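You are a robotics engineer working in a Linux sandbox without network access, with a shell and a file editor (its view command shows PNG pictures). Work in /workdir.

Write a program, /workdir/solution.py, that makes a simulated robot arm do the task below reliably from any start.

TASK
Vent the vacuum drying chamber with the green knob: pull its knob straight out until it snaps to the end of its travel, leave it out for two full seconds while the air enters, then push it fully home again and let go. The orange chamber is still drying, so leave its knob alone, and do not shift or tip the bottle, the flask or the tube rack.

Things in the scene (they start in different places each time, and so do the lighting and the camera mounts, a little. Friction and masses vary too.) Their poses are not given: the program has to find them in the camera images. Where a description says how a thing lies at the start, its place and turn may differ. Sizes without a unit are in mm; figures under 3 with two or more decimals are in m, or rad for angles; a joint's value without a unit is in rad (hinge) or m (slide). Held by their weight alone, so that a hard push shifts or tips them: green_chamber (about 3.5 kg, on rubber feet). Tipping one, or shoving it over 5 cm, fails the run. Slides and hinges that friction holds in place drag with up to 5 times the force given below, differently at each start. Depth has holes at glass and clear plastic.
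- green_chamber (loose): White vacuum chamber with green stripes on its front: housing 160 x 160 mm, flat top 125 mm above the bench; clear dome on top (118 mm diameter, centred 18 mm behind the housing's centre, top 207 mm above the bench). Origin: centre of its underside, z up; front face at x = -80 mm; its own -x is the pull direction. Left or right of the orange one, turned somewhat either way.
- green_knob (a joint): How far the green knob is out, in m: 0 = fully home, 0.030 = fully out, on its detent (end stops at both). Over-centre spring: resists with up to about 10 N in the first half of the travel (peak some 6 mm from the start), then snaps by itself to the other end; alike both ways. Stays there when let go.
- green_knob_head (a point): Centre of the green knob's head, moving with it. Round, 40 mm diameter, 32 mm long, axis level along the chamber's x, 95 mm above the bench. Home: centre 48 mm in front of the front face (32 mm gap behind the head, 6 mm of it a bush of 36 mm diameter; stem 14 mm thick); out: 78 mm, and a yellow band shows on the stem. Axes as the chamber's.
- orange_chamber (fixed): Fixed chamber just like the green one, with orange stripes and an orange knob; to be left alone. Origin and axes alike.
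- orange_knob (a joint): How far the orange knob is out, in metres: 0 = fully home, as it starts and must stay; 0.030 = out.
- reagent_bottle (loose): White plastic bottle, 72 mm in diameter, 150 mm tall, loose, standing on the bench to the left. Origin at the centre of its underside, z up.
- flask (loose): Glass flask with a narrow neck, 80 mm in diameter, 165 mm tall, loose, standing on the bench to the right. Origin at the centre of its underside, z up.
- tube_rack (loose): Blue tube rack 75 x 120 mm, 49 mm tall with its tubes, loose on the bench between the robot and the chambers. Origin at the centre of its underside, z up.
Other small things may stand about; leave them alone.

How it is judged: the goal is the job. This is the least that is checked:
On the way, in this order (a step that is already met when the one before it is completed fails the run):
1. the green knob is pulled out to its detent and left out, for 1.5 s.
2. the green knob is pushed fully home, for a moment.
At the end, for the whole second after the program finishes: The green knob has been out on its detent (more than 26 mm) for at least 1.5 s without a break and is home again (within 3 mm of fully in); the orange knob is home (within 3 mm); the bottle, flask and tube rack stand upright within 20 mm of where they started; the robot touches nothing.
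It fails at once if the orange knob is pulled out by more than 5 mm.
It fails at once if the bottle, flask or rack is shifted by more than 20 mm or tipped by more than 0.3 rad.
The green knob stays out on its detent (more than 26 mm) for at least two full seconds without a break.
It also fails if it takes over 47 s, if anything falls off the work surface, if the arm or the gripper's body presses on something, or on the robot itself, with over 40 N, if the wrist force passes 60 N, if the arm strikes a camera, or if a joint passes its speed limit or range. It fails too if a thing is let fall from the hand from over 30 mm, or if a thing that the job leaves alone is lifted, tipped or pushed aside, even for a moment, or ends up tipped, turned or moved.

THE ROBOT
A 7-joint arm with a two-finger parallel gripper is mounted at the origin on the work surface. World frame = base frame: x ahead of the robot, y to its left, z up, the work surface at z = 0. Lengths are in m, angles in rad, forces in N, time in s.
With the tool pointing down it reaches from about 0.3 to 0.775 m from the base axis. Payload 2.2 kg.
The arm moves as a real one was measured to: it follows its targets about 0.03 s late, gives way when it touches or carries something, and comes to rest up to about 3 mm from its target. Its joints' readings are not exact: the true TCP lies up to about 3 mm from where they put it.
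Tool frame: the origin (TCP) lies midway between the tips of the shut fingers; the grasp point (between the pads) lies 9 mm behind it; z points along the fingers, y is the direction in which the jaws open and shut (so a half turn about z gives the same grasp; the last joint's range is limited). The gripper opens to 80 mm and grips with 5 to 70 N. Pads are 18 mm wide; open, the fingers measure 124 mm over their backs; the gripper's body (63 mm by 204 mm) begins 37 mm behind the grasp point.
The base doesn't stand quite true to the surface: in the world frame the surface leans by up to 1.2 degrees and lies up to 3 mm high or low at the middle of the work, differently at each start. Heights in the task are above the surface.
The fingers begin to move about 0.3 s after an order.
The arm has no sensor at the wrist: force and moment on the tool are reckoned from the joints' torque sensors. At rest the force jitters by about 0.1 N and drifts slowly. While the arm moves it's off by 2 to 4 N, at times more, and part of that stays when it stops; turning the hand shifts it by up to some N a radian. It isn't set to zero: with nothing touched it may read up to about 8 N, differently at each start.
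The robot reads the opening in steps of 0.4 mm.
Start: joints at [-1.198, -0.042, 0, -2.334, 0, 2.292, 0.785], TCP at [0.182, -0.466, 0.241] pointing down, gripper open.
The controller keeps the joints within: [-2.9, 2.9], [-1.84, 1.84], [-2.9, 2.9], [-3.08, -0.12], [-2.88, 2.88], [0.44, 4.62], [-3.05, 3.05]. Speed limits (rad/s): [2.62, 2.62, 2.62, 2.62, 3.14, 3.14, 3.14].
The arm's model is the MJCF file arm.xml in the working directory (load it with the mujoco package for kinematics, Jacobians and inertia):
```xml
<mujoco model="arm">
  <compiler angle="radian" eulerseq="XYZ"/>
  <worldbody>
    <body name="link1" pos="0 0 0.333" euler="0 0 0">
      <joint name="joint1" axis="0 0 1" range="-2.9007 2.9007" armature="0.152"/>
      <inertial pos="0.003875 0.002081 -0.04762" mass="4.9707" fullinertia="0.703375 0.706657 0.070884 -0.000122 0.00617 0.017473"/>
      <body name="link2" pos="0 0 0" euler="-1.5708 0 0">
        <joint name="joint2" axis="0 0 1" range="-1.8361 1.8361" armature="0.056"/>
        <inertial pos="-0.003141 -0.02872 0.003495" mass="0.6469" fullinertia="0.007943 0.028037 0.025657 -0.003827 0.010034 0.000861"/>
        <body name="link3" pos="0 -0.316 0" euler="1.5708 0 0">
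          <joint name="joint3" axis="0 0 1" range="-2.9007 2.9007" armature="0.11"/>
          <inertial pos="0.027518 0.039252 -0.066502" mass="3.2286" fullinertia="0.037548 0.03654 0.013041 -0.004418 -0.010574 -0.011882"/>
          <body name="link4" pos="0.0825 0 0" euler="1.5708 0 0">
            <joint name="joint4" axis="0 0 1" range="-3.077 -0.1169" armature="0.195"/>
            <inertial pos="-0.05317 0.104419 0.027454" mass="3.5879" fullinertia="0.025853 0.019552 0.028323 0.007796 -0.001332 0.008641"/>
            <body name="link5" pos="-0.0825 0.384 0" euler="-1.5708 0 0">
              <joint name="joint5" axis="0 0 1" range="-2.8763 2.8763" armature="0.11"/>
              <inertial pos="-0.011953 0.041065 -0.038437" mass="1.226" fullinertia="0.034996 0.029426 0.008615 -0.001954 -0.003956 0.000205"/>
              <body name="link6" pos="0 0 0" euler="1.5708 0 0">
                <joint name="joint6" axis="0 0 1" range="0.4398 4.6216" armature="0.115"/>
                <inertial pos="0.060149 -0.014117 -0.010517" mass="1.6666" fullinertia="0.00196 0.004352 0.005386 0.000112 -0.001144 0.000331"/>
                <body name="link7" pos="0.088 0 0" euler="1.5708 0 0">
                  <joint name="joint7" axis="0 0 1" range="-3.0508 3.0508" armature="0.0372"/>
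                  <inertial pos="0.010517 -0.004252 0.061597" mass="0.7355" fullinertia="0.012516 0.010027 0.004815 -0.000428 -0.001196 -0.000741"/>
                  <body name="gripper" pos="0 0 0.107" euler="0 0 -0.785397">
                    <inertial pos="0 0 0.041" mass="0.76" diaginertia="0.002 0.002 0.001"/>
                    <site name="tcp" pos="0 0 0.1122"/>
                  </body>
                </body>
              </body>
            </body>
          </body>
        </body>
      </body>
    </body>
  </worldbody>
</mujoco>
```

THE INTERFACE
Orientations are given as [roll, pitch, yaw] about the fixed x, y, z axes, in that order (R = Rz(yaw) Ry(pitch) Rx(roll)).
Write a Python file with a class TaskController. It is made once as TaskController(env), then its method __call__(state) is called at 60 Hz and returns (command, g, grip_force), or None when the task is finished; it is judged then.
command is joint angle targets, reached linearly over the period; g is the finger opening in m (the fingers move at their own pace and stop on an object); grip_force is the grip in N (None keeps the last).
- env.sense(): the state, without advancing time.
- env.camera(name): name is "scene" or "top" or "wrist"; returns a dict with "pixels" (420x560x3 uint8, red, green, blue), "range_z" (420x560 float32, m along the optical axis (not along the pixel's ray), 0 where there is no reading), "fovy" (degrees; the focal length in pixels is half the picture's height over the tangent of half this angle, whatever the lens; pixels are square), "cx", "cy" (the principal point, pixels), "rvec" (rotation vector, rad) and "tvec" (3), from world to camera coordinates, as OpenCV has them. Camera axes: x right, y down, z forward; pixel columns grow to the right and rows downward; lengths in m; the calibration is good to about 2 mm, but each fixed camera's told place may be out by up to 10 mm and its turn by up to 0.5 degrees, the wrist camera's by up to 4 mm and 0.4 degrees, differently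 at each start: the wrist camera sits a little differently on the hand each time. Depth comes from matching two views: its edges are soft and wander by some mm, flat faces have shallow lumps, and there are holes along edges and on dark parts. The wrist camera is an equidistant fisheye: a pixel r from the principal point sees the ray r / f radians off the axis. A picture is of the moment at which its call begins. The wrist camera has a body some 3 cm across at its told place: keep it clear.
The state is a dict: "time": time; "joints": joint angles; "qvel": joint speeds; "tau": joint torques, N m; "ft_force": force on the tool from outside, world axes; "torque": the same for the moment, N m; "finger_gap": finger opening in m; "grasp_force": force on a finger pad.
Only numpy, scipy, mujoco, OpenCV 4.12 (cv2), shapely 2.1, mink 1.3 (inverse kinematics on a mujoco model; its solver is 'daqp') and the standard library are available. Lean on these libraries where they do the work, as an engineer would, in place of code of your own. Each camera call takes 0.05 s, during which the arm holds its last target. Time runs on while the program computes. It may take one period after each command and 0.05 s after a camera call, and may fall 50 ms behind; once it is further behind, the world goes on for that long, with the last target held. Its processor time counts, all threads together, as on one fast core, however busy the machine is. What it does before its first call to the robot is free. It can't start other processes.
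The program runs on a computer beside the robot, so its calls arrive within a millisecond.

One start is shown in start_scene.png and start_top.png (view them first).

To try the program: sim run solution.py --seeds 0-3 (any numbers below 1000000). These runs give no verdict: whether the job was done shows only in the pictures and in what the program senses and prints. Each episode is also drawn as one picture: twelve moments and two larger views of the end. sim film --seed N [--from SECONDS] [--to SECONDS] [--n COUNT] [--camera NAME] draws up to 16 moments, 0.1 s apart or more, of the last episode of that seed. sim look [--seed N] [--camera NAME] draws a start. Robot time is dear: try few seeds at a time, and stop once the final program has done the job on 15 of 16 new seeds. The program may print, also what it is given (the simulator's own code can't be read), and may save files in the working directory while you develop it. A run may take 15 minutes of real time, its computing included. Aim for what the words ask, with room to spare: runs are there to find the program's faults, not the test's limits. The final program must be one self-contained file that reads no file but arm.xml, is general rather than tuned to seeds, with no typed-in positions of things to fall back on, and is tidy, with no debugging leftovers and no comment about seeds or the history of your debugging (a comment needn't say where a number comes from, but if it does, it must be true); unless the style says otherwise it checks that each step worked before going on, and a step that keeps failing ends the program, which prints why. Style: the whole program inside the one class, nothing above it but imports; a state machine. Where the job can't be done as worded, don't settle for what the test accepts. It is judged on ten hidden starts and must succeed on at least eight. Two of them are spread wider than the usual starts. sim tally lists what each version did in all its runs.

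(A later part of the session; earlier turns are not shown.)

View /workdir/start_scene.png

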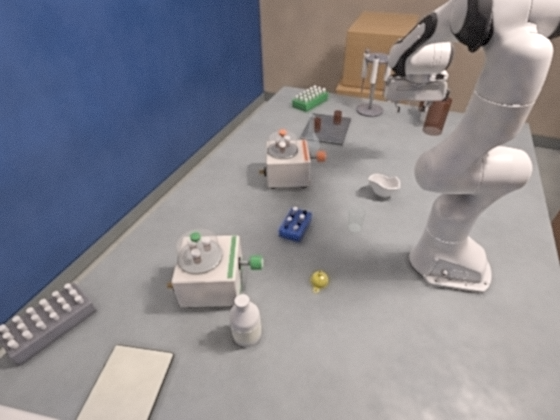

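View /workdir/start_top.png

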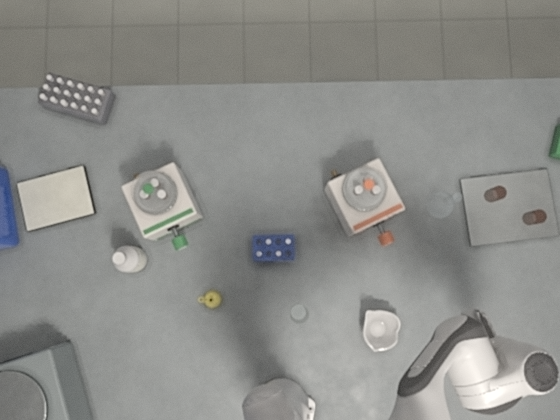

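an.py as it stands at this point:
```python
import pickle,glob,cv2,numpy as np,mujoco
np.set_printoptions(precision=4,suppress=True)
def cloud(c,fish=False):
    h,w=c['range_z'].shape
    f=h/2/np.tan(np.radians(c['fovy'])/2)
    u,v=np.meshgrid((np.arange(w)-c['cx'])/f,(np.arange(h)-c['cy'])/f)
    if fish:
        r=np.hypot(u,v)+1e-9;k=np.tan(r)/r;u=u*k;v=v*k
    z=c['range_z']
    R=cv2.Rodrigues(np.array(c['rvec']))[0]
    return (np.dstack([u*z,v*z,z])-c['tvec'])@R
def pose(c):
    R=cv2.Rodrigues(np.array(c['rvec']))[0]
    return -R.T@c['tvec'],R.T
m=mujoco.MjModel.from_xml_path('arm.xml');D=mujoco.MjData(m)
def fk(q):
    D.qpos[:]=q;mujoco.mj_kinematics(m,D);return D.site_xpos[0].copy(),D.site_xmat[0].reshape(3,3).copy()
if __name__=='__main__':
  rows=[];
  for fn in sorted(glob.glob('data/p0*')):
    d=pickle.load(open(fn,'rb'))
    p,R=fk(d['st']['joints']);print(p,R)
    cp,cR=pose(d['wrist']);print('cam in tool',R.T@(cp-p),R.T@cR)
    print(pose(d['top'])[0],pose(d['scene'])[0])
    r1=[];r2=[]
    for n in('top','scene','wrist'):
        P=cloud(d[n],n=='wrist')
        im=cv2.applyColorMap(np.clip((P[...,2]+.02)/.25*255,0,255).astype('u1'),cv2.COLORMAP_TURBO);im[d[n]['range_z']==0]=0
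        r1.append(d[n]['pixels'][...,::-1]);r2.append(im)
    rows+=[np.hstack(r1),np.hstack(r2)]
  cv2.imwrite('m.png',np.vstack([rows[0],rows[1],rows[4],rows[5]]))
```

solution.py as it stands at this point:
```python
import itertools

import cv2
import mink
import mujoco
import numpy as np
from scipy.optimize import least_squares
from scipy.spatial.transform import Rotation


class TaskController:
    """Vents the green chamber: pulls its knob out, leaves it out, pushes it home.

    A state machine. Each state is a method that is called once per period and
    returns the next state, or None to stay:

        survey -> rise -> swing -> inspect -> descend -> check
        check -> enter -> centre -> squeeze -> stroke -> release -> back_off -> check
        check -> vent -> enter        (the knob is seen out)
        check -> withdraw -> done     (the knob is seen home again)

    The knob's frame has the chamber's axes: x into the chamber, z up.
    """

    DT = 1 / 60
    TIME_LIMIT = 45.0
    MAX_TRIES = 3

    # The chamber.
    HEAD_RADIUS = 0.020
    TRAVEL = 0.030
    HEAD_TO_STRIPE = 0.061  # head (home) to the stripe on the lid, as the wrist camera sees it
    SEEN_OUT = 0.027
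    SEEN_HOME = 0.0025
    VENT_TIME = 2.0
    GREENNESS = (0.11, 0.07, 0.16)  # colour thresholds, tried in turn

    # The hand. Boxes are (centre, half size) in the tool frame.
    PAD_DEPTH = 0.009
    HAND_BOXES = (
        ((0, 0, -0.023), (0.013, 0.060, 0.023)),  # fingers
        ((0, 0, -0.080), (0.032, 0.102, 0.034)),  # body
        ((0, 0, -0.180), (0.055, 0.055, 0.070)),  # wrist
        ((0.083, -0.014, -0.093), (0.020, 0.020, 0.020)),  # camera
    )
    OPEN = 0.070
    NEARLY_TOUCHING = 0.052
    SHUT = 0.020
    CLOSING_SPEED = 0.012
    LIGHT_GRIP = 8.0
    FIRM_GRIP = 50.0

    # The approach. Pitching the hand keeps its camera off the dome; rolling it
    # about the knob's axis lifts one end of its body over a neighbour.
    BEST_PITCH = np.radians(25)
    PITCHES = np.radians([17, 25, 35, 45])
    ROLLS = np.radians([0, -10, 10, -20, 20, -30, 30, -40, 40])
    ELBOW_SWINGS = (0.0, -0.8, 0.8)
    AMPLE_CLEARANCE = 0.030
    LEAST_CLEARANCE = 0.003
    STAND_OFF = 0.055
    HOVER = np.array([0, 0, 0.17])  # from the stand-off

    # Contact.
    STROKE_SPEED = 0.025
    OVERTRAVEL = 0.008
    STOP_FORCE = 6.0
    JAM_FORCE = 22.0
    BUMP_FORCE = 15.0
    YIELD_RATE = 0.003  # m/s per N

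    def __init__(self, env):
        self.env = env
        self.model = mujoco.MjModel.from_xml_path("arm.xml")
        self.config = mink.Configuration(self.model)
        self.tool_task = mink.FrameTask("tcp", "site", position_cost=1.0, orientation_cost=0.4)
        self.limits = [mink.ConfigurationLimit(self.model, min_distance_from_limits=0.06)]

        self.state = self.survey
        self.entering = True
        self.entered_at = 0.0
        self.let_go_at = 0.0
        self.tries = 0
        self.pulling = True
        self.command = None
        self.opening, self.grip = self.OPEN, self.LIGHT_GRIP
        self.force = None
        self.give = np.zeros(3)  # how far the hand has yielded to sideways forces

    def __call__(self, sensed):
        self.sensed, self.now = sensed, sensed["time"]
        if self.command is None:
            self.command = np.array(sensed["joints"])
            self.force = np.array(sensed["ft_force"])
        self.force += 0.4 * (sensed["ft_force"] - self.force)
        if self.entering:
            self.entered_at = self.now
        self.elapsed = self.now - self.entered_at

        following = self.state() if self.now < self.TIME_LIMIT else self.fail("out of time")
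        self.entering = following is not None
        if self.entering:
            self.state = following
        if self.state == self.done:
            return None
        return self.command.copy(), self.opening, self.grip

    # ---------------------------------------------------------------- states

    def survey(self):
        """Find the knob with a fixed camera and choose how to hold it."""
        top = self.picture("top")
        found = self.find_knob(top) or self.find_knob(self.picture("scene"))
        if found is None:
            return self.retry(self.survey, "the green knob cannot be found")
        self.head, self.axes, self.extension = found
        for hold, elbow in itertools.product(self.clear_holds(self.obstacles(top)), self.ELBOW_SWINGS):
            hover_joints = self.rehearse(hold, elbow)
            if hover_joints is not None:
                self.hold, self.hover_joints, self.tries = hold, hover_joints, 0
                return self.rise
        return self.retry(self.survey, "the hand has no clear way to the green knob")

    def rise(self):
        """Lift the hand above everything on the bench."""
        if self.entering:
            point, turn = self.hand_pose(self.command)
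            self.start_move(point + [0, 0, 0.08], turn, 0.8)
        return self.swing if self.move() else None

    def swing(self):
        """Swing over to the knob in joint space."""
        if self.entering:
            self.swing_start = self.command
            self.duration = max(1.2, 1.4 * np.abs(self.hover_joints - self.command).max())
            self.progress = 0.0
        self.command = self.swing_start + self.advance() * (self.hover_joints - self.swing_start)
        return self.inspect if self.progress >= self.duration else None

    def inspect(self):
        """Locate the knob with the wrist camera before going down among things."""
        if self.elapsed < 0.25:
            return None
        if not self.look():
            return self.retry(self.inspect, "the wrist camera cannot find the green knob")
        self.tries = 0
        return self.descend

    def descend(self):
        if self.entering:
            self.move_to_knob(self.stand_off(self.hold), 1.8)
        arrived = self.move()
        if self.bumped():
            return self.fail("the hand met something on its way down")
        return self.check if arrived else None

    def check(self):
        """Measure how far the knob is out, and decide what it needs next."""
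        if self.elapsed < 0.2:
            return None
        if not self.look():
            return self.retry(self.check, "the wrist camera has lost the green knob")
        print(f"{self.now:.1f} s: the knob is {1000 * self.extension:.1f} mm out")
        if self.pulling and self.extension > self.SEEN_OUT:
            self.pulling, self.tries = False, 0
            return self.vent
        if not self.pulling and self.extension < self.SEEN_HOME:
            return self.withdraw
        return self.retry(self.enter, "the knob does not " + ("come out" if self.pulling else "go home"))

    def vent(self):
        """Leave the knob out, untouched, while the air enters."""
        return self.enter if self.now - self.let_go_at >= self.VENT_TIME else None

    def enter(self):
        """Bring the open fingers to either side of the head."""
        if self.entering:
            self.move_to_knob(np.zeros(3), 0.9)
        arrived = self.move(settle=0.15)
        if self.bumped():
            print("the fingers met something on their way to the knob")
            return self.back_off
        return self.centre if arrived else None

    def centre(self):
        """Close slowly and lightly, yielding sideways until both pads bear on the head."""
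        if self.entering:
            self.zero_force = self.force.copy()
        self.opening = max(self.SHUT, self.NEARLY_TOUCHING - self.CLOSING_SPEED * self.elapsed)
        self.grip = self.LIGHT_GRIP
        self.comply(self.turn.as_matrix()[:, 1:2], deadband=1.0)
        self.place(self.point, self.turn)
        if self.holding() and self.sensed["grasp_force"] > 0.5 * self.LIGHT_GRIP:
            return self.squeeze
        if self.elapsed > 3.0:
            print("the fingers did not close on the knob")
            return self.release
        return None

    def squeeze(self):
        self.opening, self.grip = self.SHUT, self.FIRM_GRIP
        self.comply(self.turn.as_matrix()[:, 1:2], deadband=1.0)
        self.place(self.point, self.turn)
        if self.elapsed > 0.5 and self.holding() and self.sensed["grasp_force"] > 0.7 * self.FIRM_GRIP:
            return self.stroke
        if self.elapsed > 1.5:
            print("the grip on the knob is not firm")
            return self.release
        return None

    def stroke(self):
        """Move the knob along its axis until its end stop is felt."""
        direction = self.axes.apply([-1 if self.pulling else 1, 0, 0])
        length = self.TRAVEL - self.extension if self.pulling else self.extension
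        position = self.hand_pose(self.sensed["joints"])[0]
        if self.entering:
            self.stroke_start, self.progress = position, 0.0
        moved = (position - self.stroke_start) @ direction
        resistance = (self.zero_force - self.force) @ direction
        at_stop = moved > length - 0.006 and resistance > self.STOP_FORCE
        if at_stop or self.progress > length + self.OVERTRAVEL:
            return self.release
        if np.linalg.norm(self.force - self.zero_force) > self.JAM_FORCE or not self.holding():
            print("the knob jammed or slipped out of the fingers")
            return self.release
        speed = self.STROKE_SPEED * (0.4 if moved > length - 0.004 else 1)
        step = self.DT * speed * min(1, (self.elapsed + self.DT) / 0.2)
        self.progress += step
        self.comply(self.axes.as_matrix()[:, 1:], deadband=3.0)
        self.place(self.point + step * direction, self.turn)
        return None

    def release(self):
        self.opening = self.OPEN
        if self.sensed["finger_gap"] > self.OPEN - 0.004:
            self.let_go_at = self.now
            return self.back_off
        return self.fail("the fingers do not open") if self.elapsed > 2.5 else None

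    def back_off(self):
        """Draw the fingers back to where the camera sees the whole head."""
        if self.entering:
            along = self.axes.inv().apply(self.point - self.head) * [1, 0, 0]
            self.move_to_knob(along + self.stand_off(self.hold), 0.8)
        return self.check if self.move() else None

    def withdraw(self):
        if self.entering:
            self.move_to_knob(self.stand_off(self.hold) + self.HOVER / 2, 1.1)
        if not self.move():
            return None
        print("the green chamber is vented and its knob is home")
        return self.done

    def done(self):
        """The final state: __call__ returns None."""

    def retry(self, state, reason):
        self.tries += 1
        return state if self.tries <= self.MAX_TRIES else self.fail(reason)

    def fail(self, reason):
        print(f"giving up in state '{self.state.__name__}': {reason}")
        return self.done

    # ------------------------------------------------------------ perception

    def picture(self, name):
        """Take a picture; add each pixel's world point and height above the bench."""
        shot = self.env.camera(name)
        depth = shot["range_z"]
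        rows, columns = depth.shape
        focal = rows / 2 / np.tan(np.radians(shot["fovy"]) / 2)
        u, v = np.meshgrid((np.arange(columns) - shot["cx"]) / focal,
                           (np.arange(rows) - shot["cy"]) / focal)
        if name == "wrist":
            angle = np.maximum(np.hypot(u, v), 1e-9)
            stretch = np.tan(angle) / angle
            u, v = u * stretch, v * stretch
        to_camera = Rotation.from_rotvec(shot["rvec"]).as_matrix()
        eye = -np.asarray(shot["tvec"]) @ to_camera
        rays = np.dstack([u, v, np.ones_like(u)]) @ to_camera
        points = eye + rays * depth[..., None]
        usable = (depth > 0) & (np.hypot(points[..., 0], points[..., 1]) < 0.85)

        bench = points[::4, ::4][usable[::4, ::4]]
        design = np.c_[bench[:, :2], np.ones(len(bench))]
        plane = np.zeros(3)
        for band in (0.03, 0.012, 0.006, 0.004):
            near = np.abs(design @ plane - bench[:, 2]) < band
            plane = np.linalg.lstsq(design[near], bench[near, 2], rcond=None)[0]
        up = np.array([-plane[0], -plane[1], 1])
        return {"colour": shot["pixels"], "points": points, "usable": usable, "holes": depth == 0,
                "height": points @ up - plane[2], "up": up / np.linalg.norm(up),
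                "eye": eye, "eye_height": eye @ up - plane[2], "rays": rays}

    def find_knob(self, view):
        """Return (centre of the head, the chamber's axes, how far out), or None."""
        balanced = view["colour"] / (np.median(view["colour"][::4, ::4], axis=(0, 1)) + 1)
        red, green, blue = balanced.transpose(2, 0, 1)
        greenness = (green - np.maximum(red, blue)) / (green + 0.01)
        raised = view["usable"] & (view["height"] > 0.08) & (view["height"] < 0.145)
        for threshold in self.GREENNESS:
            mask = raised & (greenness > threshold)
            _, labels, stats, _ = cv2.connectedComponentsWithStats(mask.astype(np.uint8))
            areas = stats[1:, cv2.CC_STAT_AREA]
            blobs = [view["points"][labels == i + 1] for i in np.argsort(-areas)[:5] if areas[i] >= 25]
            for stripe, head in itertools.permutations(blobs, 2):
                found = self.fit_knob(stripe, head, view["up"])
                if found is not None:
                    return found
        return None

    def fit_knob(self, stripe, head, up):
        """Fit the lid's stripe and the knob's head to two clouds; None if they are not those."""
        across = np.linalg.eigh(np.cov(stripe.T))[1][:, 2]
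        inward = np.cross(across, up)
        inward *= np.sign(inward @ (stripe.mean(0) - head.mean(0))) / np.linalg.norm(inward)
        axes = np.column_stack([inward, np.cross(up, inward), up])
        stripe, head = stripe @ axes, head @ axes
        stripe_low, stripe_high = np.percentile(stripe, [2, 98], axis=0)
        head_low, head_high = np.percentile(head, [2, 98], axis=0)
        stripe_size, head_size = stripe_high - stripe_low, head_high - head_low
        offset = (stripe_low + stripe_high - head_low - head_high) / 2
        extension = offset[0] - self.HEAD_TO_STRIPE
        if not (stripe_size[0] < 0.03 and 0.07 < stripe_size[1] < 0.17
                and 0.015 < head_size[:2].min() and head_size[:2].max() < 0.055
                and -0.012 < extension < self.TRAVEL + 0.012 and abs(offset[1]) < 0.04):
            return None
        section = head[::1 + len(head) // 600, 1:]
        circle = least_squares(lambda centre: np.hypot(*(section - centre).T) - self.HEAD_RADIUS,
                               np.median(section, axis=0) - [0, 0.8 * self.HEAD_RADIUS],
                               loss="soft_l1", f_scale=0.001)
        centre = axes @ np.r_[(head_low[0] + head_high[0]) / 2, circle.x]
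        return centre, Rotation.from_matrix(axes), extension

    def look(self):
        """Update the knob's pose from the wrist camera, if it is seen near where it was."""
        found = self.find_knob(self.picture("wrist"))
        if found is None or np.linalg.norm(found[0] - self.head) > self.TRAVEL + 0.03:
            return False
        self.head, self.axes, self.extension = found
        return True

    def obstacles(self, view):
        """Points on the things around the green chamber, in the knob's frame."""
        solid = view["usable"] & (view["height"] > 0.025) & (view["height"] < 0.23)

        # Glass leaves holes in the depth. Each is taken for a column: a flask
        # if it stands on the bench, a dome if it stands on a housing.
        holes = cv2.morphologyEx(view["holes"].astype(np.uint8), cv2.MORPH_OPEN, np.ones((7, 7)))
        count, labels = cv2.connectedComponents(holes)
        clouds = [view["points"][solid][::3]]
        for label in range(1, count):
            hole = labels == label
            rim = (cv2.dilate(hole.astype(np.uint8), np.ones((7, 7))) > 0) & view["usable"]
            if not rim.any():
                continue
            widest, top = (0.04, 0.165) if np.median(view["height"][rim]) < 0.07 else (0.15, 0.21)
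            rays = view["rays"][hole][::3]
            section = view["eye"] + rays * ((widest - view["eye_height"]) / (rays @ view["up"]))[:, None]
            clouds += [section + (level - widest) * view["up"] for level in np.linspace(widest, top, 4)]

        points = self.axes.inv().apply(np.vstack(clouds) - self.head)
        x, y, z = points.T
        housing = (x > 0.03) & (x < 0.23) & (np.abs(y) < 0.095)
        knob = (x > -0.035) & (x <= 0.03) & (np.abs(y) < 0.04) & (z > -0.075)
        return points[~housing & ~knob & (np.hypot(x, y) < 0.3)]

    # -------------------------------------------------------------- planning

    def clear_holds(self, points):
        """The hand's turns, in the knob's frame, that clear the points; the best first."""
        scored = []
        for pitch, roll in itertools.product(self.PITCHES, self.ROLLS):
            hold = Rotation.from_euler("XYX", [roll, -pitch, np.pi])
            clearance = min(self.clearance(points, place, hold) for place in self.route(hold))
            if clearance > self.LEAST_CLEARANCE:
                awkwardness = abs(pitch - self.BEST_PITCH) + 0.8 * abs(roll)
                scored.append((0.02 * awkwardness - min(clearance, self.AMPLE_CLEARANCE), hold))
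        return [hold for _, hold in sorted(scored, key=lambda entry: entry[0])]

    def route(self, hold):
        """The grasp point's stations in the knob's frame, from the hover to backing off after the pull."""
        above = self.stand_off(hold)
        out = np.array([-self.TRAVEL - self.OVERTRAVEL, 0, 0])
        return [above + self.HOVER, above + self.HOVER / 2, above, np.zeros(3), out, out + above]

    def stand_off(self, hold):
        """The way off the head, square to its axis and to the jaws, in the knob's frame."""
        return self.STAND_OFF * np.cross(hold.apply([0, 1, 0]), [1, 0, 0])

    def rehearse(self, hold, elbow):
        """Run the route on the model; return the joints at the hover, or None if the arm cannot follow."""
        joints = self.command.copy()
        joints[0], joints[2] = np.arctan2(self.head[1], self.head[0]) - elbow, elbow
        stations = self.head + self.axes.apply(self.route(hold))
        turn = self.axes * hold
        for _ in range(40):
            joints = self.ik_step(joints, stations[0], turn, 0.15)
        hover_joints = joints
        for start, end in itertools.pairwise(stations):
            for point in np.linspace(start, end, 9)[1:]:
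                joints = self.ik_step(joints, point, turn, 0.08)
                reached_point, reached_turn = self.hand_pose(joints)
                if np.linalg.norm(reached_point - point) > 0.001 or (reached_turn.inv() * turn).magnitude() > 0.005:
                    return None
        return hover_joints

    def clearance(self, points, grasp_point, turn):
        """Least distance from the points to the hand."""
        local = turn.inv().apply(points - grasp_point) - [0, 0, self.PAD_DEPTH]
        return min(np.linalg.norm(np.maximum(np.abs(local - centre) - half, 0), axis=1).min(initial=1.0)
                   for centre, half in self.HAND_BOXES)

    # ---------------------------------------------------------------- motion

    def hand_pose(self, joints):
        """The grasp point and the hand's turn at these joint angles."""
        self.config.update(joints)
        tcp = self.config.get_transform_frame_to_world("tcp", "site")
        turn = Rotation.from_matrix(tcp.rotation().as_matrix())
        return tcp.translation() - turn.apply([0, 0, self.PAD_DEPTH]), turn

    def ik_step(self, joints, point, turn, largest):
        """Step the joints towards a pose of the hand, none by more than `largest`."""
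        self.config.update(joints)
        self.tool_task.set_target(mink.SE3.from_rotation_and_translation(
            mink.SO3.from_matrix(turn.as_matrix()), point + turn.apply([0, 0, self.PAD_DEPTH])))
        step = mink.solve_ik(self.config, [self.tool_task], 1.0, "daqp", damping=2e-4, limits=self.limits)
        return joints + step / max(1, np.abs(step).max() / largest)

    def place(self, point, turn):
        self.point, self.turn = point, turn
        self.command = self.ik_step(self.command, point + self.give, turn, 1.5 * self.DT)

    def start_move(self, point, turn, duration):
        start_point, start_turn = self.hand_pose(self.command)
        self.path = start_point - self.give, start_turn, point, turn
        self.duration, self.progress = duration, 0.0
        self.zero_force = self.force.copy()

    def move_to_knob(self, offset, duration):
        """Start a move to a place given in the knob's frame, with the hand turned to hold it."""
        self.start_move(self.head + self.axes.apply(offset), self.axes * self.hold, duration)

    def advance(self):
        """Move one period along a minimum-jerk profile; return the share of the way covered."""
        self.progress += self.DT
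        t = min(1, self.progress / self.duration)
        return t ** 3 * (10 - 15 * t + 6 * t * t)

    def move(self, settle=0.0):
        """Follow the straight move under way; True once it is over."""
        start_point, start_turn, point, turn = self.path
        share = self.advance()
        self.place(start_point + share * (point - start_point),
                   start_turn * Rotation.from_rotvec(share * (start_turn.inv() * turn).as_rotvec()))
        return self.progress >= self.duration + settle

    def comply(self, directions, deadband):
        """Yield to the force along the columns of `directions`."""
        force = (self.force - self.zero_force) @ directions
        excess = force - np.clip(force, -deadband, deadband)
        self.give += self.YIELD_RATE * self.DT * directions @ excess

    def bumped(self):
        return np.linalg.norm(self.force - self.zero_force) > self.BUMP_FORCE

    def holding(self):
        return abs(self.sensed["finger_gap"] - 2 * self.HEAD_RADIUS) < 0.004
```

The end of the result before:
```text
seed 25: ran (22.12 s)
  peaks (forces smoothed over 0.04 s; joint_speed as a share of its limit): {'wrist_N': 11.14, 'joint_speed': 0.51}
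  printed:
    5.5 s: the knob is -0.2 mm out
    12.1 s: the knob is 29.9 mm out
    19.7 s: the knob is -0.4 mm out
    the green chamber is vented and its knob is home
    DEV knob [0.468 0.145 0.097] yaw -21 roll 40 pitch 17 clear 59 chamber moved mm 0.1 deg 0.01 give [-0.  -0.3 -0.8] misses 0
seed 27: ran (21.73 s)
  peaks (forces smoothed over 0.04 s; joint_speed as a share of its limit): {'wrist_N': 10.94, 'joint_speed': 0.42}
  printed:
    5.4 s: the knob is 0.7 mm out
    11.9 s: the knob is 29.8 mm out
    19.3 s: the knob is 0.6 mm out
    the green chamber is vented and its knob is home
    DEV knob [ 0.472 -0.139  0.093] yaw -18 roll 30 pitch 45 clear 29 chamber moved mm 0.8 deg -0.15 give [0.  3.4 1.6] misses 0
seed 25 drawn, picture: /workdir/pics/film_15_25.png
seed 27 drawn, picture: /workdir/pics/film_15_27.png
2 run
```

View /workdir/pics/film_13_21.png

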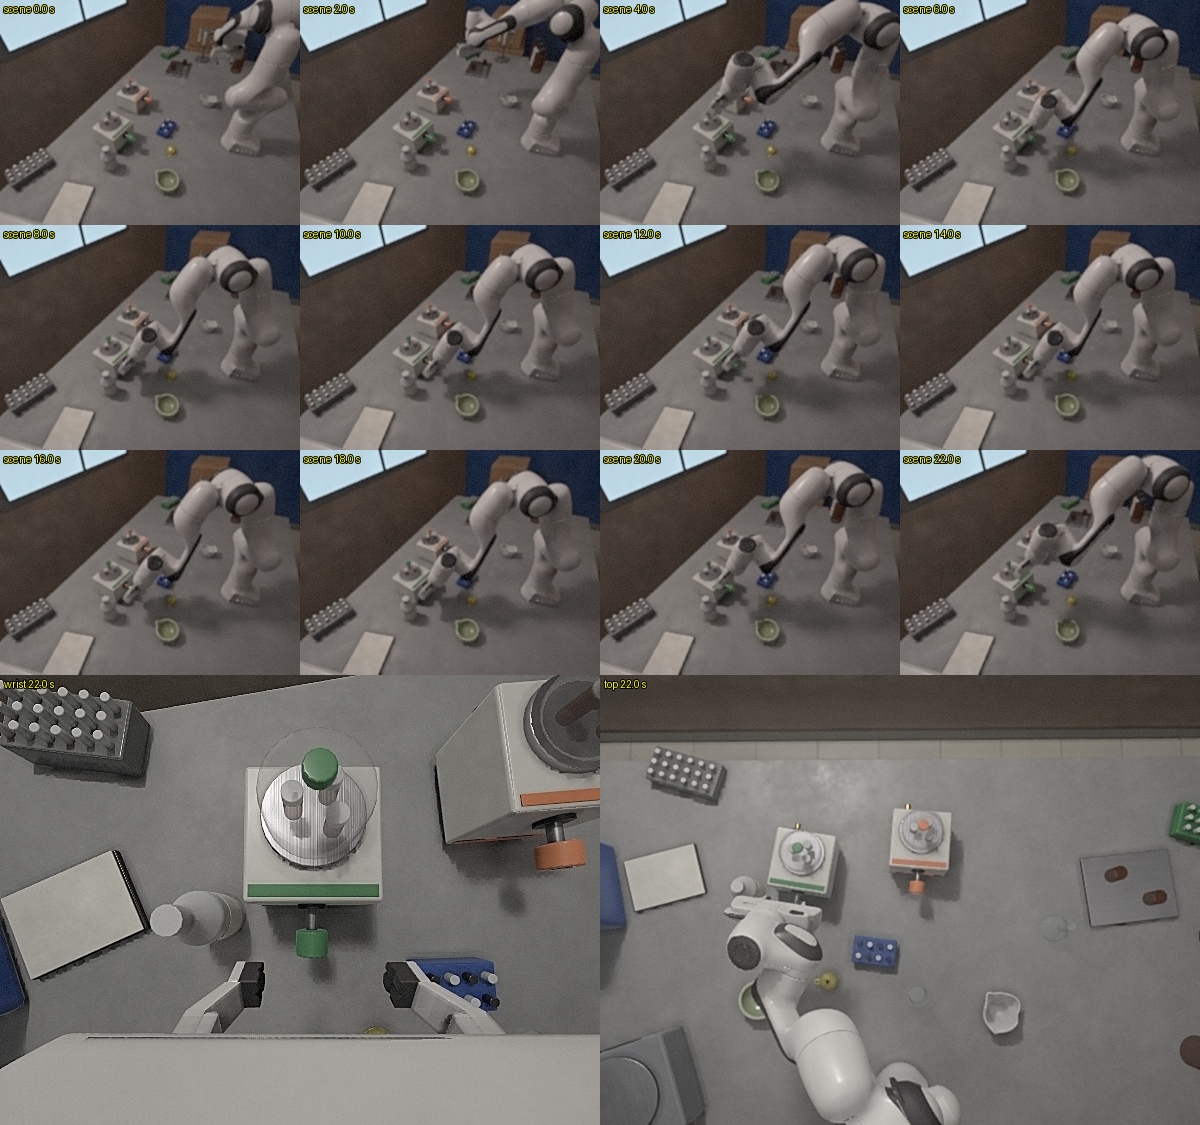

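```bash
cd /workdir; cat > glass.py <<'E'
from an import *
from solution import *
class Env:
    def camera(s,n): return s.d[n]
e=Env();c=TaskController(e);ims=[]
for fn in sorted(glob.glob('data/p1*'))[1:]:
    e.d=pickle.load(open(fn,'rb'));v=c.picture('top');sv=c.picture('scene')
    ob=(lambda:c.obstacles(v,sv)) if c.obstacles.__code__.co_argcount==3 else (lambda:c.obstacles(v))
    im=np.zeros((600,1200,3),'u1');c.axes=Rotation.identity();A=[]
    for h in([.75,0,.095],[.5,-.35,.095],[.35,.25,.095],[.4,0,.095]):
        c.head=np.array(h);A.append(ob()+c.head)
    A=np.vstack(A);A=A[np.argsort(A[:,2])];col=cv2.applyColorMap(np.clip(A[:,2]/.23*255,0,255).astype('u1')[:,None],cv2.COLORMAP_TURBO)[:,0]
    for p,k in zip(A,col): cv2.circle(im,(int(600-p[1]*1000),int(800-p[0]*1000)),2,k.tolist(),-1)
    ims.append(im)
    c.head=np.array([.33,0,.095]);W=ob()+c.head;W=W[np.hypot(W[:,0]-.3,W[:,1]+.05)<.07];print('beaker',W.min(0),W.max(0))
    for x in(.38,.40,.42,.44):
        print(x,[len(c.clear_holds(W-[x,y,.095])) for y in(-.2,-.15,-.1,-.05,0,.05,.1)])
cv2.imwrite('m.png',np.vstack(ims))
E
python glass.py
```

View /workdir/m.png

```text
beaker [ 0.2496 -0.0677  0.0466] [ 0.2835 -0.0321  0.172 ]
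0.38 [25, 11, 5, 3, 5, 12, 25]
0.4 [30, 17, 10, 7, 10, 18, 29]
0.42 [33, 25, 17, 14, 18, 25, 32]
0.44 [33, 28, 24, 21, 24, 28, 33]
beaker [ 0.2521 -0.0678  0.0408] [ 0.2872 -0.0312  0.1664]
0.38 [25, 11, 4, 1, 4, 11, 25]
0.4 [27, 17, 11, 11, 11, 17, 27]
0.42 [32, 24, 17, 12, 17, 24, 32]
0.44 [33, 28, 24, 20, 24, 28, 33]
```

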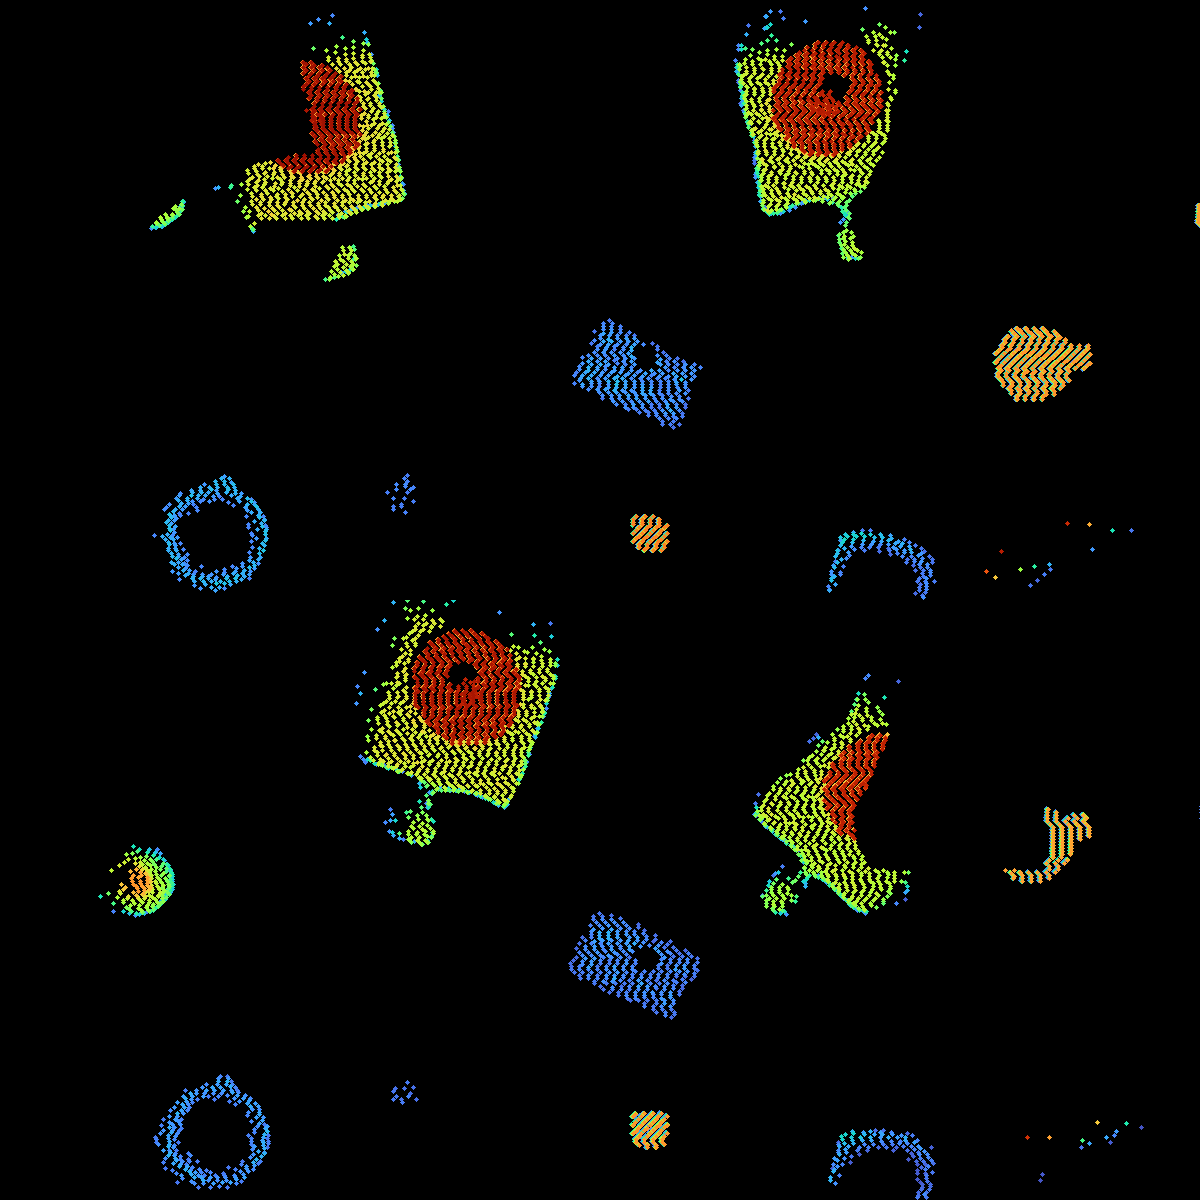

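```bash
cd /workdir; sed -i 's/(np.abs(y) < 0.04) \& (z > -0.075)/(np.abs(y) < 0.05) \& (z > -0.075)/' solution.py; python - <<'E'
s=open('/workdir/solution.py').read()
def rep(a,b,n=1):
    global s
    assert s.count(a)==n,a
    s=s.replace(a,b)
rep('''                if np.linalg.norm(reached_point - point) > 0.001 or (reached_turn.inv() * turn).magnitude() > 0.005:
''','''                if (np.linalg.norm(reached_point - point) > 0.001
                        or (reached_turn.inv() * turn).magnitude() > 0.005):
''')
rep('''        self.command = None
''','''        self.command = None
        self.head = self.axes = self.extension = None  # the knob, as last seen
        self.hold = None  # the hand's turn in the knob's frame
''')
rep('''    def descend(self):
''','''    def descend(self):
        """Come down to just above the head."""
''')
rep('''    def squeeze(self):
''','''    def squeeze(self):
        """Tighten the grip so that the head cannot slip."""
''')
rep('''    def release(self):
''','''    def release(self):
        """Let go; the spring seats the knob on the nearer stop."""
''')
rep('''    def withdraw(self):
''','''    def withdraw(self):
        """Lift the hand clear of the chamber."""
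''')
rep('''    def retry(self, state, reason):
''','''    def retry(self, state, reason):
        """Count a try at `state`; give up when there have been too many."""
''')
rep('''    def place(self, point, turn):
''','''    def place(self, point, turn):
        """Command one period's step towards a pose of the hand."""
''')
open('/workdir/solution.py','w').write(s)
E
cat solution.py; sim run solution.py --seeds 1000-1007
```

```text
import itertools

import cv2
import mink
import mujoco
import numpy as np
from scipy.optimize import least_squares
from scipy.spatial.transform import Rotation


class TaskController:
    """Vents the green chamber: pulls its knob out, leaves it out, pushes it home.

    A state machine. Each state is a method that is called once per period and
    returns the next state, or None to stay:

        survey -> rise -> swing -> inspect -> descend -> check
        check -> enter -> centre -> squeeze -> stroke -> release -> back_off -> check
        check -> vent -> enter        (the knob is seen out)
        check -> withdraw -> done     (the knob is seen home again)

    The knob's frame has the chamber's axes: x into the chamber, z up.
    """

    DT = 1 / 60
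    TIME_LIMIT = 45.0
    MAX_TRIES = 3

    # The chamber.
    HEAD_RADIUS = 0.020
    TRAVEL = 0.030
    HEAD_TO_STRIPE = 0.061  # head (home) to the stripe on the lid, as the wrist camera sees it
    SEEN_OUT = 0.027
    SEEN_HOME = 0.0025
    VENT_TIME = 2.0
    GREENNESS = (0.11, 0.07, 0.16)  # colour thresholds, tried in turn

    # The hand. Boxes are (centre, half size) in the tool frame.
    PAD_DEPTH = 0.009
    HAND_BOXES = (
        ((0, 0, -0.023), (0.013, 0.060, 0.023)),  # fingers
        ((0, 0, -0.080), (0.032, 0.102, 0.034)),  # body
        ((0, 0, -0.180), (0.055, 0.055, 0.070)),  # wrist
        ((0.083, -0.014, -0.093), (0.020, 0.020, 0.020)),  # camera
    )
    OPEN = 0.070
    NEARLY_TOUCHING = 0.052
    SHUT = 0.020
    CLOSING_SPEED = 0.012
    LIGHT_GRIP = 8.0
    FIRM_GRIP = 50.0

    # The approach. Pitching the hand keeps its camera off the dome; rolling it
    # about the knob's axis lifts one end of its body over a neighbour.
    BEST_PITCH = np.radians(25)
    PITCHES = np.radians([17, 25, 35, 45])
    ROLLS = np.radians([0, -10, 10, -20, 20, -30, 30, -40, 40])
    ELBOW_SWINGS = (0.0, -0.8, 0.8)
    AMPLE_CLEARANCE = 0.030
    LEAST_CLEARANCE = 0.003
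    STAND_OFF = 0.055
    HOVER = np.array([0, 0, 0.17])  # from the stand-off

    # Contact.
    STROKE_SPEED = 0.025
    OVERTRAVEL = 0.008
    STOP_FORCE = 6.0
    JAM_FORCE = 22.0
    BUMP_FORCE = 15.0
    YIELD_RATE = 0.003  # m/s per N

    def __init__(self, env):
        self.env = env
        self.model = mujoco.MjModel.from_xml_path("arm.xml")
        self.config = mink.Configuration(self.model)
        self.tool_task = mink.FrameTask("tcp", "site", position_cost=1.0, orientation_cost=0.4)
        self.limits = [mink.ConfigurationLimit(self.model, min_distance_from_limits=0.06)]

        self.state = self.survey
        self.entering = True
        self.entered_at = 0.0
        self.let_go_at = 0.0
        self.tries = 0
        self.pulling = True
        self.command = None
        self.head = self.axes = self.extension = None  # the knob, as last seen
        self.hold = None  # the hand's turn in the knob's frame
        self.opening, self.grip = self.OPEN, self.LIGHT_GRIP
        self.force = None
        self.give = np.zeros(3)  # how far the hand has yielded to sideways forces

    def __call__(self, sensed):
        self.sensed, self.now = sensed, sensed["time"]
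        if self.command is None:
            self.command = np.array(sensed["joints"])
            self.force = np.array(sensed["ft_force"])
        self.force += 0.4 * (sensed["ft_force"] - self.force)
        if self.entering:
            self.entered_at = self.now
        self.elapsed = self.now - self.entered_at

        following = self.state() if self.now < self.TIME_LIMIT else self.fail("out of time")
        self.entering = following is not None
        if self.entering:
            self.state = following
        if self.state == self.done:
            return None
        return self.command.copy(), self.opening, self.grip

    # ---------------------------------------------------------------- states

    def survey(self):
        """Find the knob with a fixed camera and choose how to hold it."""
        top = self.picture("top")
        found = self.find_knob(top) or self.find_knob(self.picture("scene"))
        if found is None:
            return self.retry(self.survey, "the green knob cannot be found")
        self.head, self.axes, self.extension = found
        for hold, elbow in itertools.product(self.clear_holds(self.obstacles(top)), self.ELBOW_SWINGS):
            hover_joints = self.rehearse(hold, elbow)
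            if hover_joints is not None:
                self.hold, self.hover_joints, self.tries = hold, hover_joints, 0
                return self.rise
        return self.retry(self.survey, "the hand has no clear way to the green knob")

    def rise(self):
        """Lift the hand above everything on the bench."""
        if self.entering:
            point, turn = self.hand_pose(self.command)
            self.start_move(point + [0, 0, 0.08], turn, 0.8)
        return self.swing if self.move() else None

    def swing(self):
        """Swing over to the knob in joint space."""
        if self.entering:
            self.swing_start = self.command
            self.duration = max(1.2, 1.4 * np.abs(self.hover_joints - self.command).max())
            self.progress = 0.0
        self.command = self.swing_start + self.advance() * (self.hover_joints - self.swing_start)
        return self.inspect if self.progress >= self.duration else None

    def inspect(self):
        """Locate the knob with the wrist camera before going down among things."""
        if self.elapsed < 0.25:
            return None
        if not self.look():
            return self.retry(self.inspect, "the wrist camera cannot find the green knob")
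        self.tries = 0
        return self.descend

    def descend(self):
        """Come down to just above the head."""
        if self.entering:
            self.move_to_knob(self.stand_off(self.hold), 1.8)
        arrived = self.move()
        if self.bumped():
            return self.fail("the hand met something on its way down")
        return self.check if arrived else None

    def check(self):
        """Measure how far the knob is out, and decide what it needs next."""
        if self.elapsed < 0.2:
            return None
        if not self.look():
            return self.retry(self.check, "the wrist camera has lost the green knob")
        print(f"{self.now:.1f} s: the knob is {1000 * self.extension:.1f} mm out")
        if self.pulling and self.extension > self.SEEN_OUT:
            self.pulling, self.tries = False, 0
            return self.vent
        if not self.pulling and self.extension < self.SEEN_HOME:
            return self.withdraw
        return self.retry(self.enter, "the knob does not " + ("come out" if self.pulling else "go home"))

    def vent(self):
        """Leave the knob out, untouched, while the air enters."""
        return self.enter if self.now - self.let_go_at >= self.VENT_TIME else None

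    def enter(self):
        """Bring the open fingers to either side of the head."""
        if self.entering:
            self.move_to_knob(np.zeros(3), 0.9)
        arrived = self.move(settle=0.15)
        if self.bumped():
            print("the fingers met something on their way to the knob")
            return self.back_off
        return self.centre if arrived else None

    def centre(self):
        """Close slowly and lightly, yielding sideways until both pads bear on the head."""
        if self.entering:
            self.zero_force = self.force.copy()
        self.opening = max(self.SHUT, self.NEARLY_TOUCHING - self.CLOSING_SPEED * self.elapsed)
        self.grip = self.LIGHT_GRIP
        self.comply(self.turn.as_matrix()[:, 1:2], deadband=1.0)
        self.place(self.point, self.turn)
        if self.holding() and self.sensed["grasp_force"] > 0.5 * self.LIGHT_GRIP:
            return self.squeeze
        if self.elapsed > 3.0:
            print("the fingers did not close on the knob")
            return self.release
        return None

    def squeeze(self):
        """Tighten the grip so that the head cannot slip."""
        self.opening, self.grip = self.SHUT, self.FIRM_GRIP
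        self.comply(self.turn.as_matrix()[:, 1:2], deadband=1.0)
        self.place(self.point, self.turn)
        if self.elapsed > 0.5 and self.holding() and self.sensed["grasp_force"] > 0.7 * self.FIRM_GRIP:
            return self.stroke
        if self.elapsed > 1.5:
            print("the grip on the knob is not firm")
            return self.release
        return None

    def stroke(self):
        """Move the knob along its axis until its end stop is felt."""
        direction = self.axes.apply([-1 if self.pulling else 1, 0, 0])
        length = self.TRAVEL - self.extension if self.pulling else self.extension
        position = self.hand_pose(self.sensed["joints"])[0]
        if self.entering:
            self.stroke_start, self.progress = position, 0.0
        moved = (position - self.stroke_start) @ direction
        resistance = (self.zero_force - self.force) @ direction
        at_stop = moved > length - 0.006 and resistance > self.STOP_FORCE
        if at_stop or self.progress > length + self.OVERTRAVEL:
            return self.release
        if np.linalg.norm(self.force - self.zero_force) > self.JAM_FORCE or not self.holding():
            print("the knob jammed or slipped out of the fingers")
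            return self.release
        speed = self.STROKE_SPEED * (0.4 if moved > length - 0.004 else 1)
        step = self.DT * speed * min(1, (self.elapsed + self.DT) / 0.2)
        self.progress += step
        self.comply(self.axes.as_matrix()[:, 1:], deadband=3.0)
        self.place(self.point + step * direction, self.turn)
        return None

    def release(self):
        """Let go; the spring seats the knob on the nearer stop."""
        self.opening = self.OPEN
        if self.sensed["finger_gap"] > self.OPEN - 0.004:
            self.let_go_at = self.now
            return self.back_off
        return self.fail("the fingers do not open") if self.elapsed > 2.5 else None

    def back_off(self):
        """Draw the fingers back to where the camera sees the whole head."""
        if self.entering:
            along = self.axes.inv().apply(self.point - self.head) * [1, 0, 0]
            self.move_to_knob(along + self.stand_off(self.hold), 0.8)
        return self.check if self.move() else None

    def withdraw(self):
        """Lift the hand clear of the chamber."""
        if self.entering:
            self.move_to_knob(self.stand_off(self.hold) + self.HOVER / 2, 1.1)
        if not self.move():
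            return None
        print("the green chamber is vented and its knob is home")
        return self.done

    def done(self):
        """The final state: __call__ returns None."""

    def retry(self, state, reason):
        """Count a try at `state`; give up when there have been too many."""
        self.tries += 1
        return state if self.tries <= self.MAX_TRIES else self.fail(reason)

    def fail(self, reason):
        print(f"giving up in state '{self.state.__name__}': {reason}")
        return self.done

    # ------------------------------------------------------------ perception

    def picture(self, name):
        """Take a picture; add each pixel's world point and height above the bench."""
        shot = self.env.camera(name)
        depth = shot["range_z"]
        rows, columns = depth.shape
        focal = rows / 2 / np.tan(np.radians(shot["fovy"]) / 2)
        u, v = np.meshgrid((np.arange(columns) - shot["cx"]) / focal,
                           (np.arange(rows) - shot["cy"]) / focal)
        if name == "wrist":
            angle = np.maximum(np.hypot(u, v), 1e-9)
            stretch = np.tan(angle) / angle
            u, v = u * stretch, v * stretch
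        to_camera = Rotation.from_rotvec(shot["rvec"]).as_matrix()
        eye = -np.asarray(shot["tvec"]) @ to_camera
        rays = np.dstack([u, v, np.ones_like(u)]) @ to_camera
        points = eye + rays * depth[..., None]
        usable = (depth > 0) & (np.hypot(points[..., 0], points[..., 1]) < 0.85)

        bench = points[::4, ::4][usable[::4, ::4]]
        design = np.c_[bench[:, :2], np.ones(len(bench))]
        plane = np.zeros(3)
        for band in (0.03, 0.012, 0.006, 0.004):
            near = np.abs(design @ plane - bench[:, 2]) < band
            plane = np.linalg.lstsq(design[near], bench[near, 2], rcond=None)[0]
        up = np.array([-plane[0], -plane[1], 1])
        return {"colour": shot["pixels"], "points": points, "usable": usable, "holes": depth == 0,
                "height": points @ up - plane[2], "up": up / np.linalg.norm(up),
                "eye": eye, "eye_height": eye @ up - plane[2], "rays": rays}

    def find_knob(self, view):
        """Return (centre of the head, the chamber's axes, how far out), or None."""
        balanced = view["colour"] / (np.median(view["colour"][::4, ::4], axis=(0, 1)) + 1)
        red, green, blue = balanced.transpose(2, 0, 1)
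        greenness = (green - np.maximum(red, blue)) / (green + 0.01)
        raised = view["usable"] & (view["height"] > 0.08) & (view["height"] < 0.145)
        for threshold in self.GREENNESS:
            mask = raised & (greenness > threshold)
            _, labels, stats, _ = cv2.connectedComponentsWithStats(mask.astype(np.uint8))
            areas = stats[1:, cv2.CC_STAT_AREA]
            blobs = [view["points"][labels == i + 1] for i in np.argsort(-areas)[:5] if areas[i] >= 25]
            for stripe, head in itertools.permutations(blobs, 2):
                found = self.fit_knob(stripe, head, view["up"])
                if found is not None:
                    return found
        return None

    def fit_knob(self, stripe, head, up):
        """Fit the lid's stripe and the knob's head to two clouds; None if they are not those."""
        across = np.linalg.eigh(np.cov(stripe.T))[1][:, 2]
        inward = np.cross(across, up)
        inward *= np.sign(inward @ (stripe.mean(0) - head.mean(0))) / np.linalg.norm(inward)
        axes = np.column_stack([inward, np.cross(up, inward), up])
        stripe, head = stripe @ axes, head @ axes
        stripe_low, stripe_high = np.percentile(stripe, [2, 98], axis=0)
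        head_low, head_high = np.percentile(head, [2, 98], axis=0)
        stripe_size, head_size = stripe_high - stripe_low, head_high - head_low
        offset = (stripe_low + stripe_high - head_low - head_high) / 2
        extension = offset[0] - self.HEAD_TO_STRIPE
        if not (stripe_size[0] < 0.03 and 0.07 < stripe_size[1] < 0.17
                and 0.015 < head_size[:2].min() and head_size[:2].max() < 0.055
                and -0.012 < extension < self.TRAVEL + 0.012 and abs(offset[1]) < 0.04):
            return None
        section = head[::1 + len(head) // 600, 1:]
        circle = least_squares(lambda centre: np.hypot(*(section - centre).T) - self.HEAD_RADIUS,
                               np.median(section, axis=0) - [0, 0.8 * self.HEAD_RADIUS],
                               loss="soft_l1", f_scale=0.001)
        centre = axes @ np.r_[(head_low[0] + head_high[0]) / 2, circle.x]
        return centre, Rotation.from_matrix(axes), extension

    def look(self):
        """Update the knob's pose from the wrist camera, if it is seen near where it was."""
        found = self.find_knob(self.picture("wrist"))
        if found is None or np.linalg.norm(found[0] - self.head) > self.TRAVEL + 0.03:
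            return False
        self.head, self.axes, self.extension = found
        return True

    def obstacles(self, view):
        """Points on the things around the green chamber, in the knob's frame."""
        solid = view["usable"] & (view["height"] > 0.025) & (view["height"] < 0.23)

        # Glass leaves holes in the depth. Each is taken for a column: a flask
        # if it stands on the bench, a dome if it stands on a housing.
        holes = cv2.morphologyEx(view["holes"].astype(np.uint8), cv2.MORPH_OPEN, np.ones((7, 7)))
        count, labels = cv2.connectedComponents(holes)
        clouds = [view["points"][solid][::3]]
        for label in range(1, count):
            hole = labels == label
            rim = (cv2.dilate(hole.astype(np.uint8), np.ones((7, 7))) > 0) & view["usable"]
            if not rim.any():
                continue
            widest, top = (0.04, 0.165) if np.median(view["height"][rim]) < 0.07 else (0.15, 0.21)
            rays = view["rays"][hole][::3]
            section = view["eye"] + rays * ((widest - view["eye_height"]) / (rays @ view["up"]))[:, None]
            clouds += [section + (level - widest) * view["up"] for level in np.linspace(widest, top, 4)]

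        points = self.axes.inv().apply(np.vstack(clouds) - self.head)
        x, y, z = points.T
        housing = (x > 0.03) & (x < 0.23) & (np.abs(y) < 0.095)
        knob = (x > -0.035) & (x <= 0.03) & (np.abs(y) < 0.05) & (z > -0.075)
        return points[~housing & ~knob & (np.hypot(x, y) < 0.3)]

    # -------------------------------------------------------------- planning

    def clear_holds(self, points):
        """The hand's turns, in the knob's frame, that clear the points; the best first."""
        scored = []
        for pitch, roll in itertools.product(self.PITCHES, self.ROLLS):
            hold = Rotation.from_euler("XYX", [roll, -pitch, np.pi])
            clearance = min(self.clearance(points, place, hold) for place in self.route(hold))
            if clearance > self.LEAST_CLEARANCE:
                awkwardness = abs(pitch - self.BEST_PITCH) + 0.8 * abs(roll)
                scored.append((0.02 * awkwardness - min(clearance, self.AMPLE_CLEARANCE), hold))
        return [hold for _, hold in sorted(scored, key=lambda entry: entry[0])]

    def route(self, hold):
        """The grasp point's stations in the knob's frame, from the hover to backing off after the pull."""
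        above = self.stand_off(hold)
        out = np.array([-self.TRAVEL - self.OVERTRAVEL, 0, 0])
        return [above + self.HOVER, above + self.HOVER / 2, above, np.zeros(3), out, out + above]

    def stand_off(self, hold):
        """The way off the head, square to its axis and to the jaws, in the knob's frame."""
        return self.STAND_OFF * np.cross(hold.apply([0, 1, 0]), [1, 0, 0])

    def rehearse(self, hold, elbow):
        """Run the route on the model; return the joints at the hover, or None if the arm cannot follow."""
        joints = self.command.copy()
        joints[0], joints[2] = np.arctan2(self.head[1], self.head[0]) - elbow, elbow
        stations = self.head + self.axes.apply(self.route(hold))
        turn = self.axes * hold
        for _ in range(40):
            joints = self.ik_step(joints, stations[0], turn, 0.15)
        hover_joints = joints
        for start, end in itertools.pairwise(stations):
            for point in np.linspace(start, end, 9)[1:]:
                joints = self.ik_step(joints, point, turn, 0.08)
                reached_point, reached_turn = self.hand_pose(joints)
                if (np.linalg.norm(reached_point - point) > 0.001
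                        or (reached_turn.inv() * turn).magnitude() > 0.005):
                    return None
        return hover_joints

    def clearance(self, points, grasp_point, turn):
        """Least distance from the points to the hand."""
        local = turn.inv().apply(points - grasp_point) - [0, 0, self.PAD_DEPTH]
        return min(np.linalg.norm(np.maximum(np.abs(local - centre) - half, 0), axis=1).min(initial=1.0)
                   for centre, half in self.HAND_BOXES)

    # ---------------------------------------------------------------- motion

    def hand_pose(self, joints):
        """The grasp point and the hand's turn at these joint angles."""
        self.config.update(joints)
        tcp = self.config.get_transform_frame_to_world("tcp", "site")
        turn = Rotation.from_matrix(tcp.rotation().as_matrix())
        return tcp.translation() - turn.apply([0, 0, self.PAD_DEPTH]), turn

    def ik_step(self, joints, point, turn, largest):
        """Step the joints towards a pose of the hand, none by more than `largest`."""
        self.config.update(joints)
        self.tool_task.set_target(mink.SE3.from_rotation_and_translation(
            mink.SO3.from_matrix(turn.as_matrix()), point + turn.apply([0, 0, self.PAD_DEPTH])))
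        step = mink.solve_ik(self.config, [self.tool_task], 1.0, "daqp", damping=2e-4, limits=self.limits)
        return joints + step / max(1, np.abs(step).max() / largest)

    def place(self, point, turn):
        """Command one period's step towards a pose of the hand."""
        self.point, self.turn = point, turn
        self.command = self.ik_step(self.command, point + self.give, turn, 1.5 * self.DT)

    def start_move(self, point, turn, duration):
        start_point, start_turn = self.hand_pose(self.command)
        self.path = start_point - self.give, start_turn, point, turn
        self.duration, self.progress = duration, 0.0
        self.zero_force = self.force.copy()

    def move_to_knob(self, offset, duration):
        """Start a move to a place given in the knob's frame, with the hand turned to hold it."""
        self.start_move(self.head + self.axes.apply(offset), self.axes * self.hold, duration)

    def advance(self):
        """Move one period along a minimum-jerk profile; return the share of the way covered."""
        self.progress += self.DT
        t = min(1, self.progress / self.duration)
        return t ** 3 * (10 - 15 * t + 6 * t * t)

    def move(self, settle=0.0):
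        """Follow the straight move under way; True once it is over."""
        start_point, start_turn, point, turn = self.path
        share = self.advance()
        self.place(start_point + share * (point - start_point),
                   start_turn * Rotation.from_rotvec(share * (start_turn.inv() * turn).as_rotvec()))
        return self.progress >= self.duration + settle

    def comply(self, directions, deadband):
        """Yield to the force along the columns of `directions`."""
        force = (self.force - self.zero_force) @ directions
        excess = force - np.clip(force, -deadband, deadband)
        self.give += self.YIELD_RATE * self.DT * directions @ excess

    def bumped(self):
        return np.linalg.norm(self.force - self.zero_force) > self.BUMP_FORCE

    def holding(self):
        return abs(self.sensed["finger_gap"] - 2 * self.HEAD_RADIUS) < 0.004
seed 1000: ran (20.62 s)
  peaks (forces smoothed over 0.04 s; joint_speed as a share of its limit): {'wrist_N': 9.14, 'joint_speed': 0.51}
  printed:
    4.4 s: the knob is 0.1 mm out
    10.8 s: the knob is 30.1 mm out
    18.2 s: the knob is 0.1 mm out
    the green chamber is vented and its knob is home
seed 1001: ran (22.32 s, 0.05 s of it while the program computed)
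  peaks (forces smoothed over 0.04 s; joint_speed as a share of its limit): {'wrist_N': 9.37, 'joint_speed': 0.52}
  printed:
    6.1 s: the knob is 0.3 mm out
    12.5 s: the knob is 30.3 mm out
    19.9 s: the knob is 0.3 mm out
    the green chamber is vented and its knob is home
seed 1002: ran (20.72 s)
  peaks (forces smoothed over 0.04 s; joint_speed as a share of its limit): {'wrist_N': 9.74, 'joint_speed': 0.48}
  printed:
    4.4 s: the knob is 0.1 mm out
    10.9 s: the knob is 30.2 mm out
    18.3 s: the knob is 0.2 mm out
    the green chamber is vented and its knob is home
seed 1003: ran (21.6 s, 0.07 s of it while the program computed)
  peaks (forces smoothed over 0.04 s; joint_speed as a share of its limit): {'wrist_N': 10.78, 'joint_speed': 0.52}
  printed:
    5.2 s: the knob is -0.4 mm out
    11.7 s: the knob is 29.7 mm out
    19.1 s: the knob is -0.5 mm out
    the green chamber is vented and its knob is home
seed 1004: ran (21.6 s)
  peaks (forces smoothed over 0.04 s; joint_speed as a share of its limit): {'wrist_N': 8.97, 'joint_speed': 0.52}
  printed:
    5.2 s: the knob is 0.2 mm out
    11.7 s: the knob is 29.9 mm out
    19.1 s: the knob is 0.0 mm out
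    the green chamber is vented and its knob is home
seed 1005: ran (21.6 s)
  peaks (forces smoothed over 0.04 s; joint_speed as a share of its limit): {'wrist_N': 11.02, 'joint_speed': 0.52}
  printed:
    5.3 s: the knob is -0.1 mm out
    11.8 s: the knob is 29.9 mm out
    19.1 s: the knob is 0.0 mm out
    the green chamber is vented and its knob is home
seed 1006: ran (20.65 s)
  peaks (forces smoothed over 0.04 s; joint_speed as a share of its limit): {'wrist_N': 8.01, 'joint_speed': 0.46}
  printed:
    4.4 s: the knob is 0.1 mm out
    10.9 s: the knob is 29.9 mm out
    18.2 s: the knob is 0.3 mm out
    the green chamber is vented and its knob is home
seed 1007: ran (20.75 s)
  peaks (forces smoothed over 0.04 s; joint_speed as a share of its limit): {'wrist_N': 8.75, 'joint_speed': 0.53}
  printed:
    4.4 s: the knob is 0.1 mm out
    10.9 s: the knob is 30.0 mm out
    18.3 s: the knob is -0.1 mm out
    the green chamber is vented and its knob is home
seed 1000 drawn, picture: /workdir/pics/film_23_1000.png
seed 1001 drawn, picture: /workdir/pics/film_23_1001.png
seed 1002 drawn, picture: /workdir/pics/film_23_1002.png
seed 1003 drawn, picture: /workdir/pics/film_23_1003.png
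seed 1004 drawn, picture: /workdir/pics/film_23_1004.png
seed 1005 drawn, picture: /workdir/pics/film_23_1005.png
seed 1006 drawn, picture: /workdir/pics/film_23_1006.png
seed 1007 drawn, picture: /workdir/pics/film_23_1007.png
8 run
```

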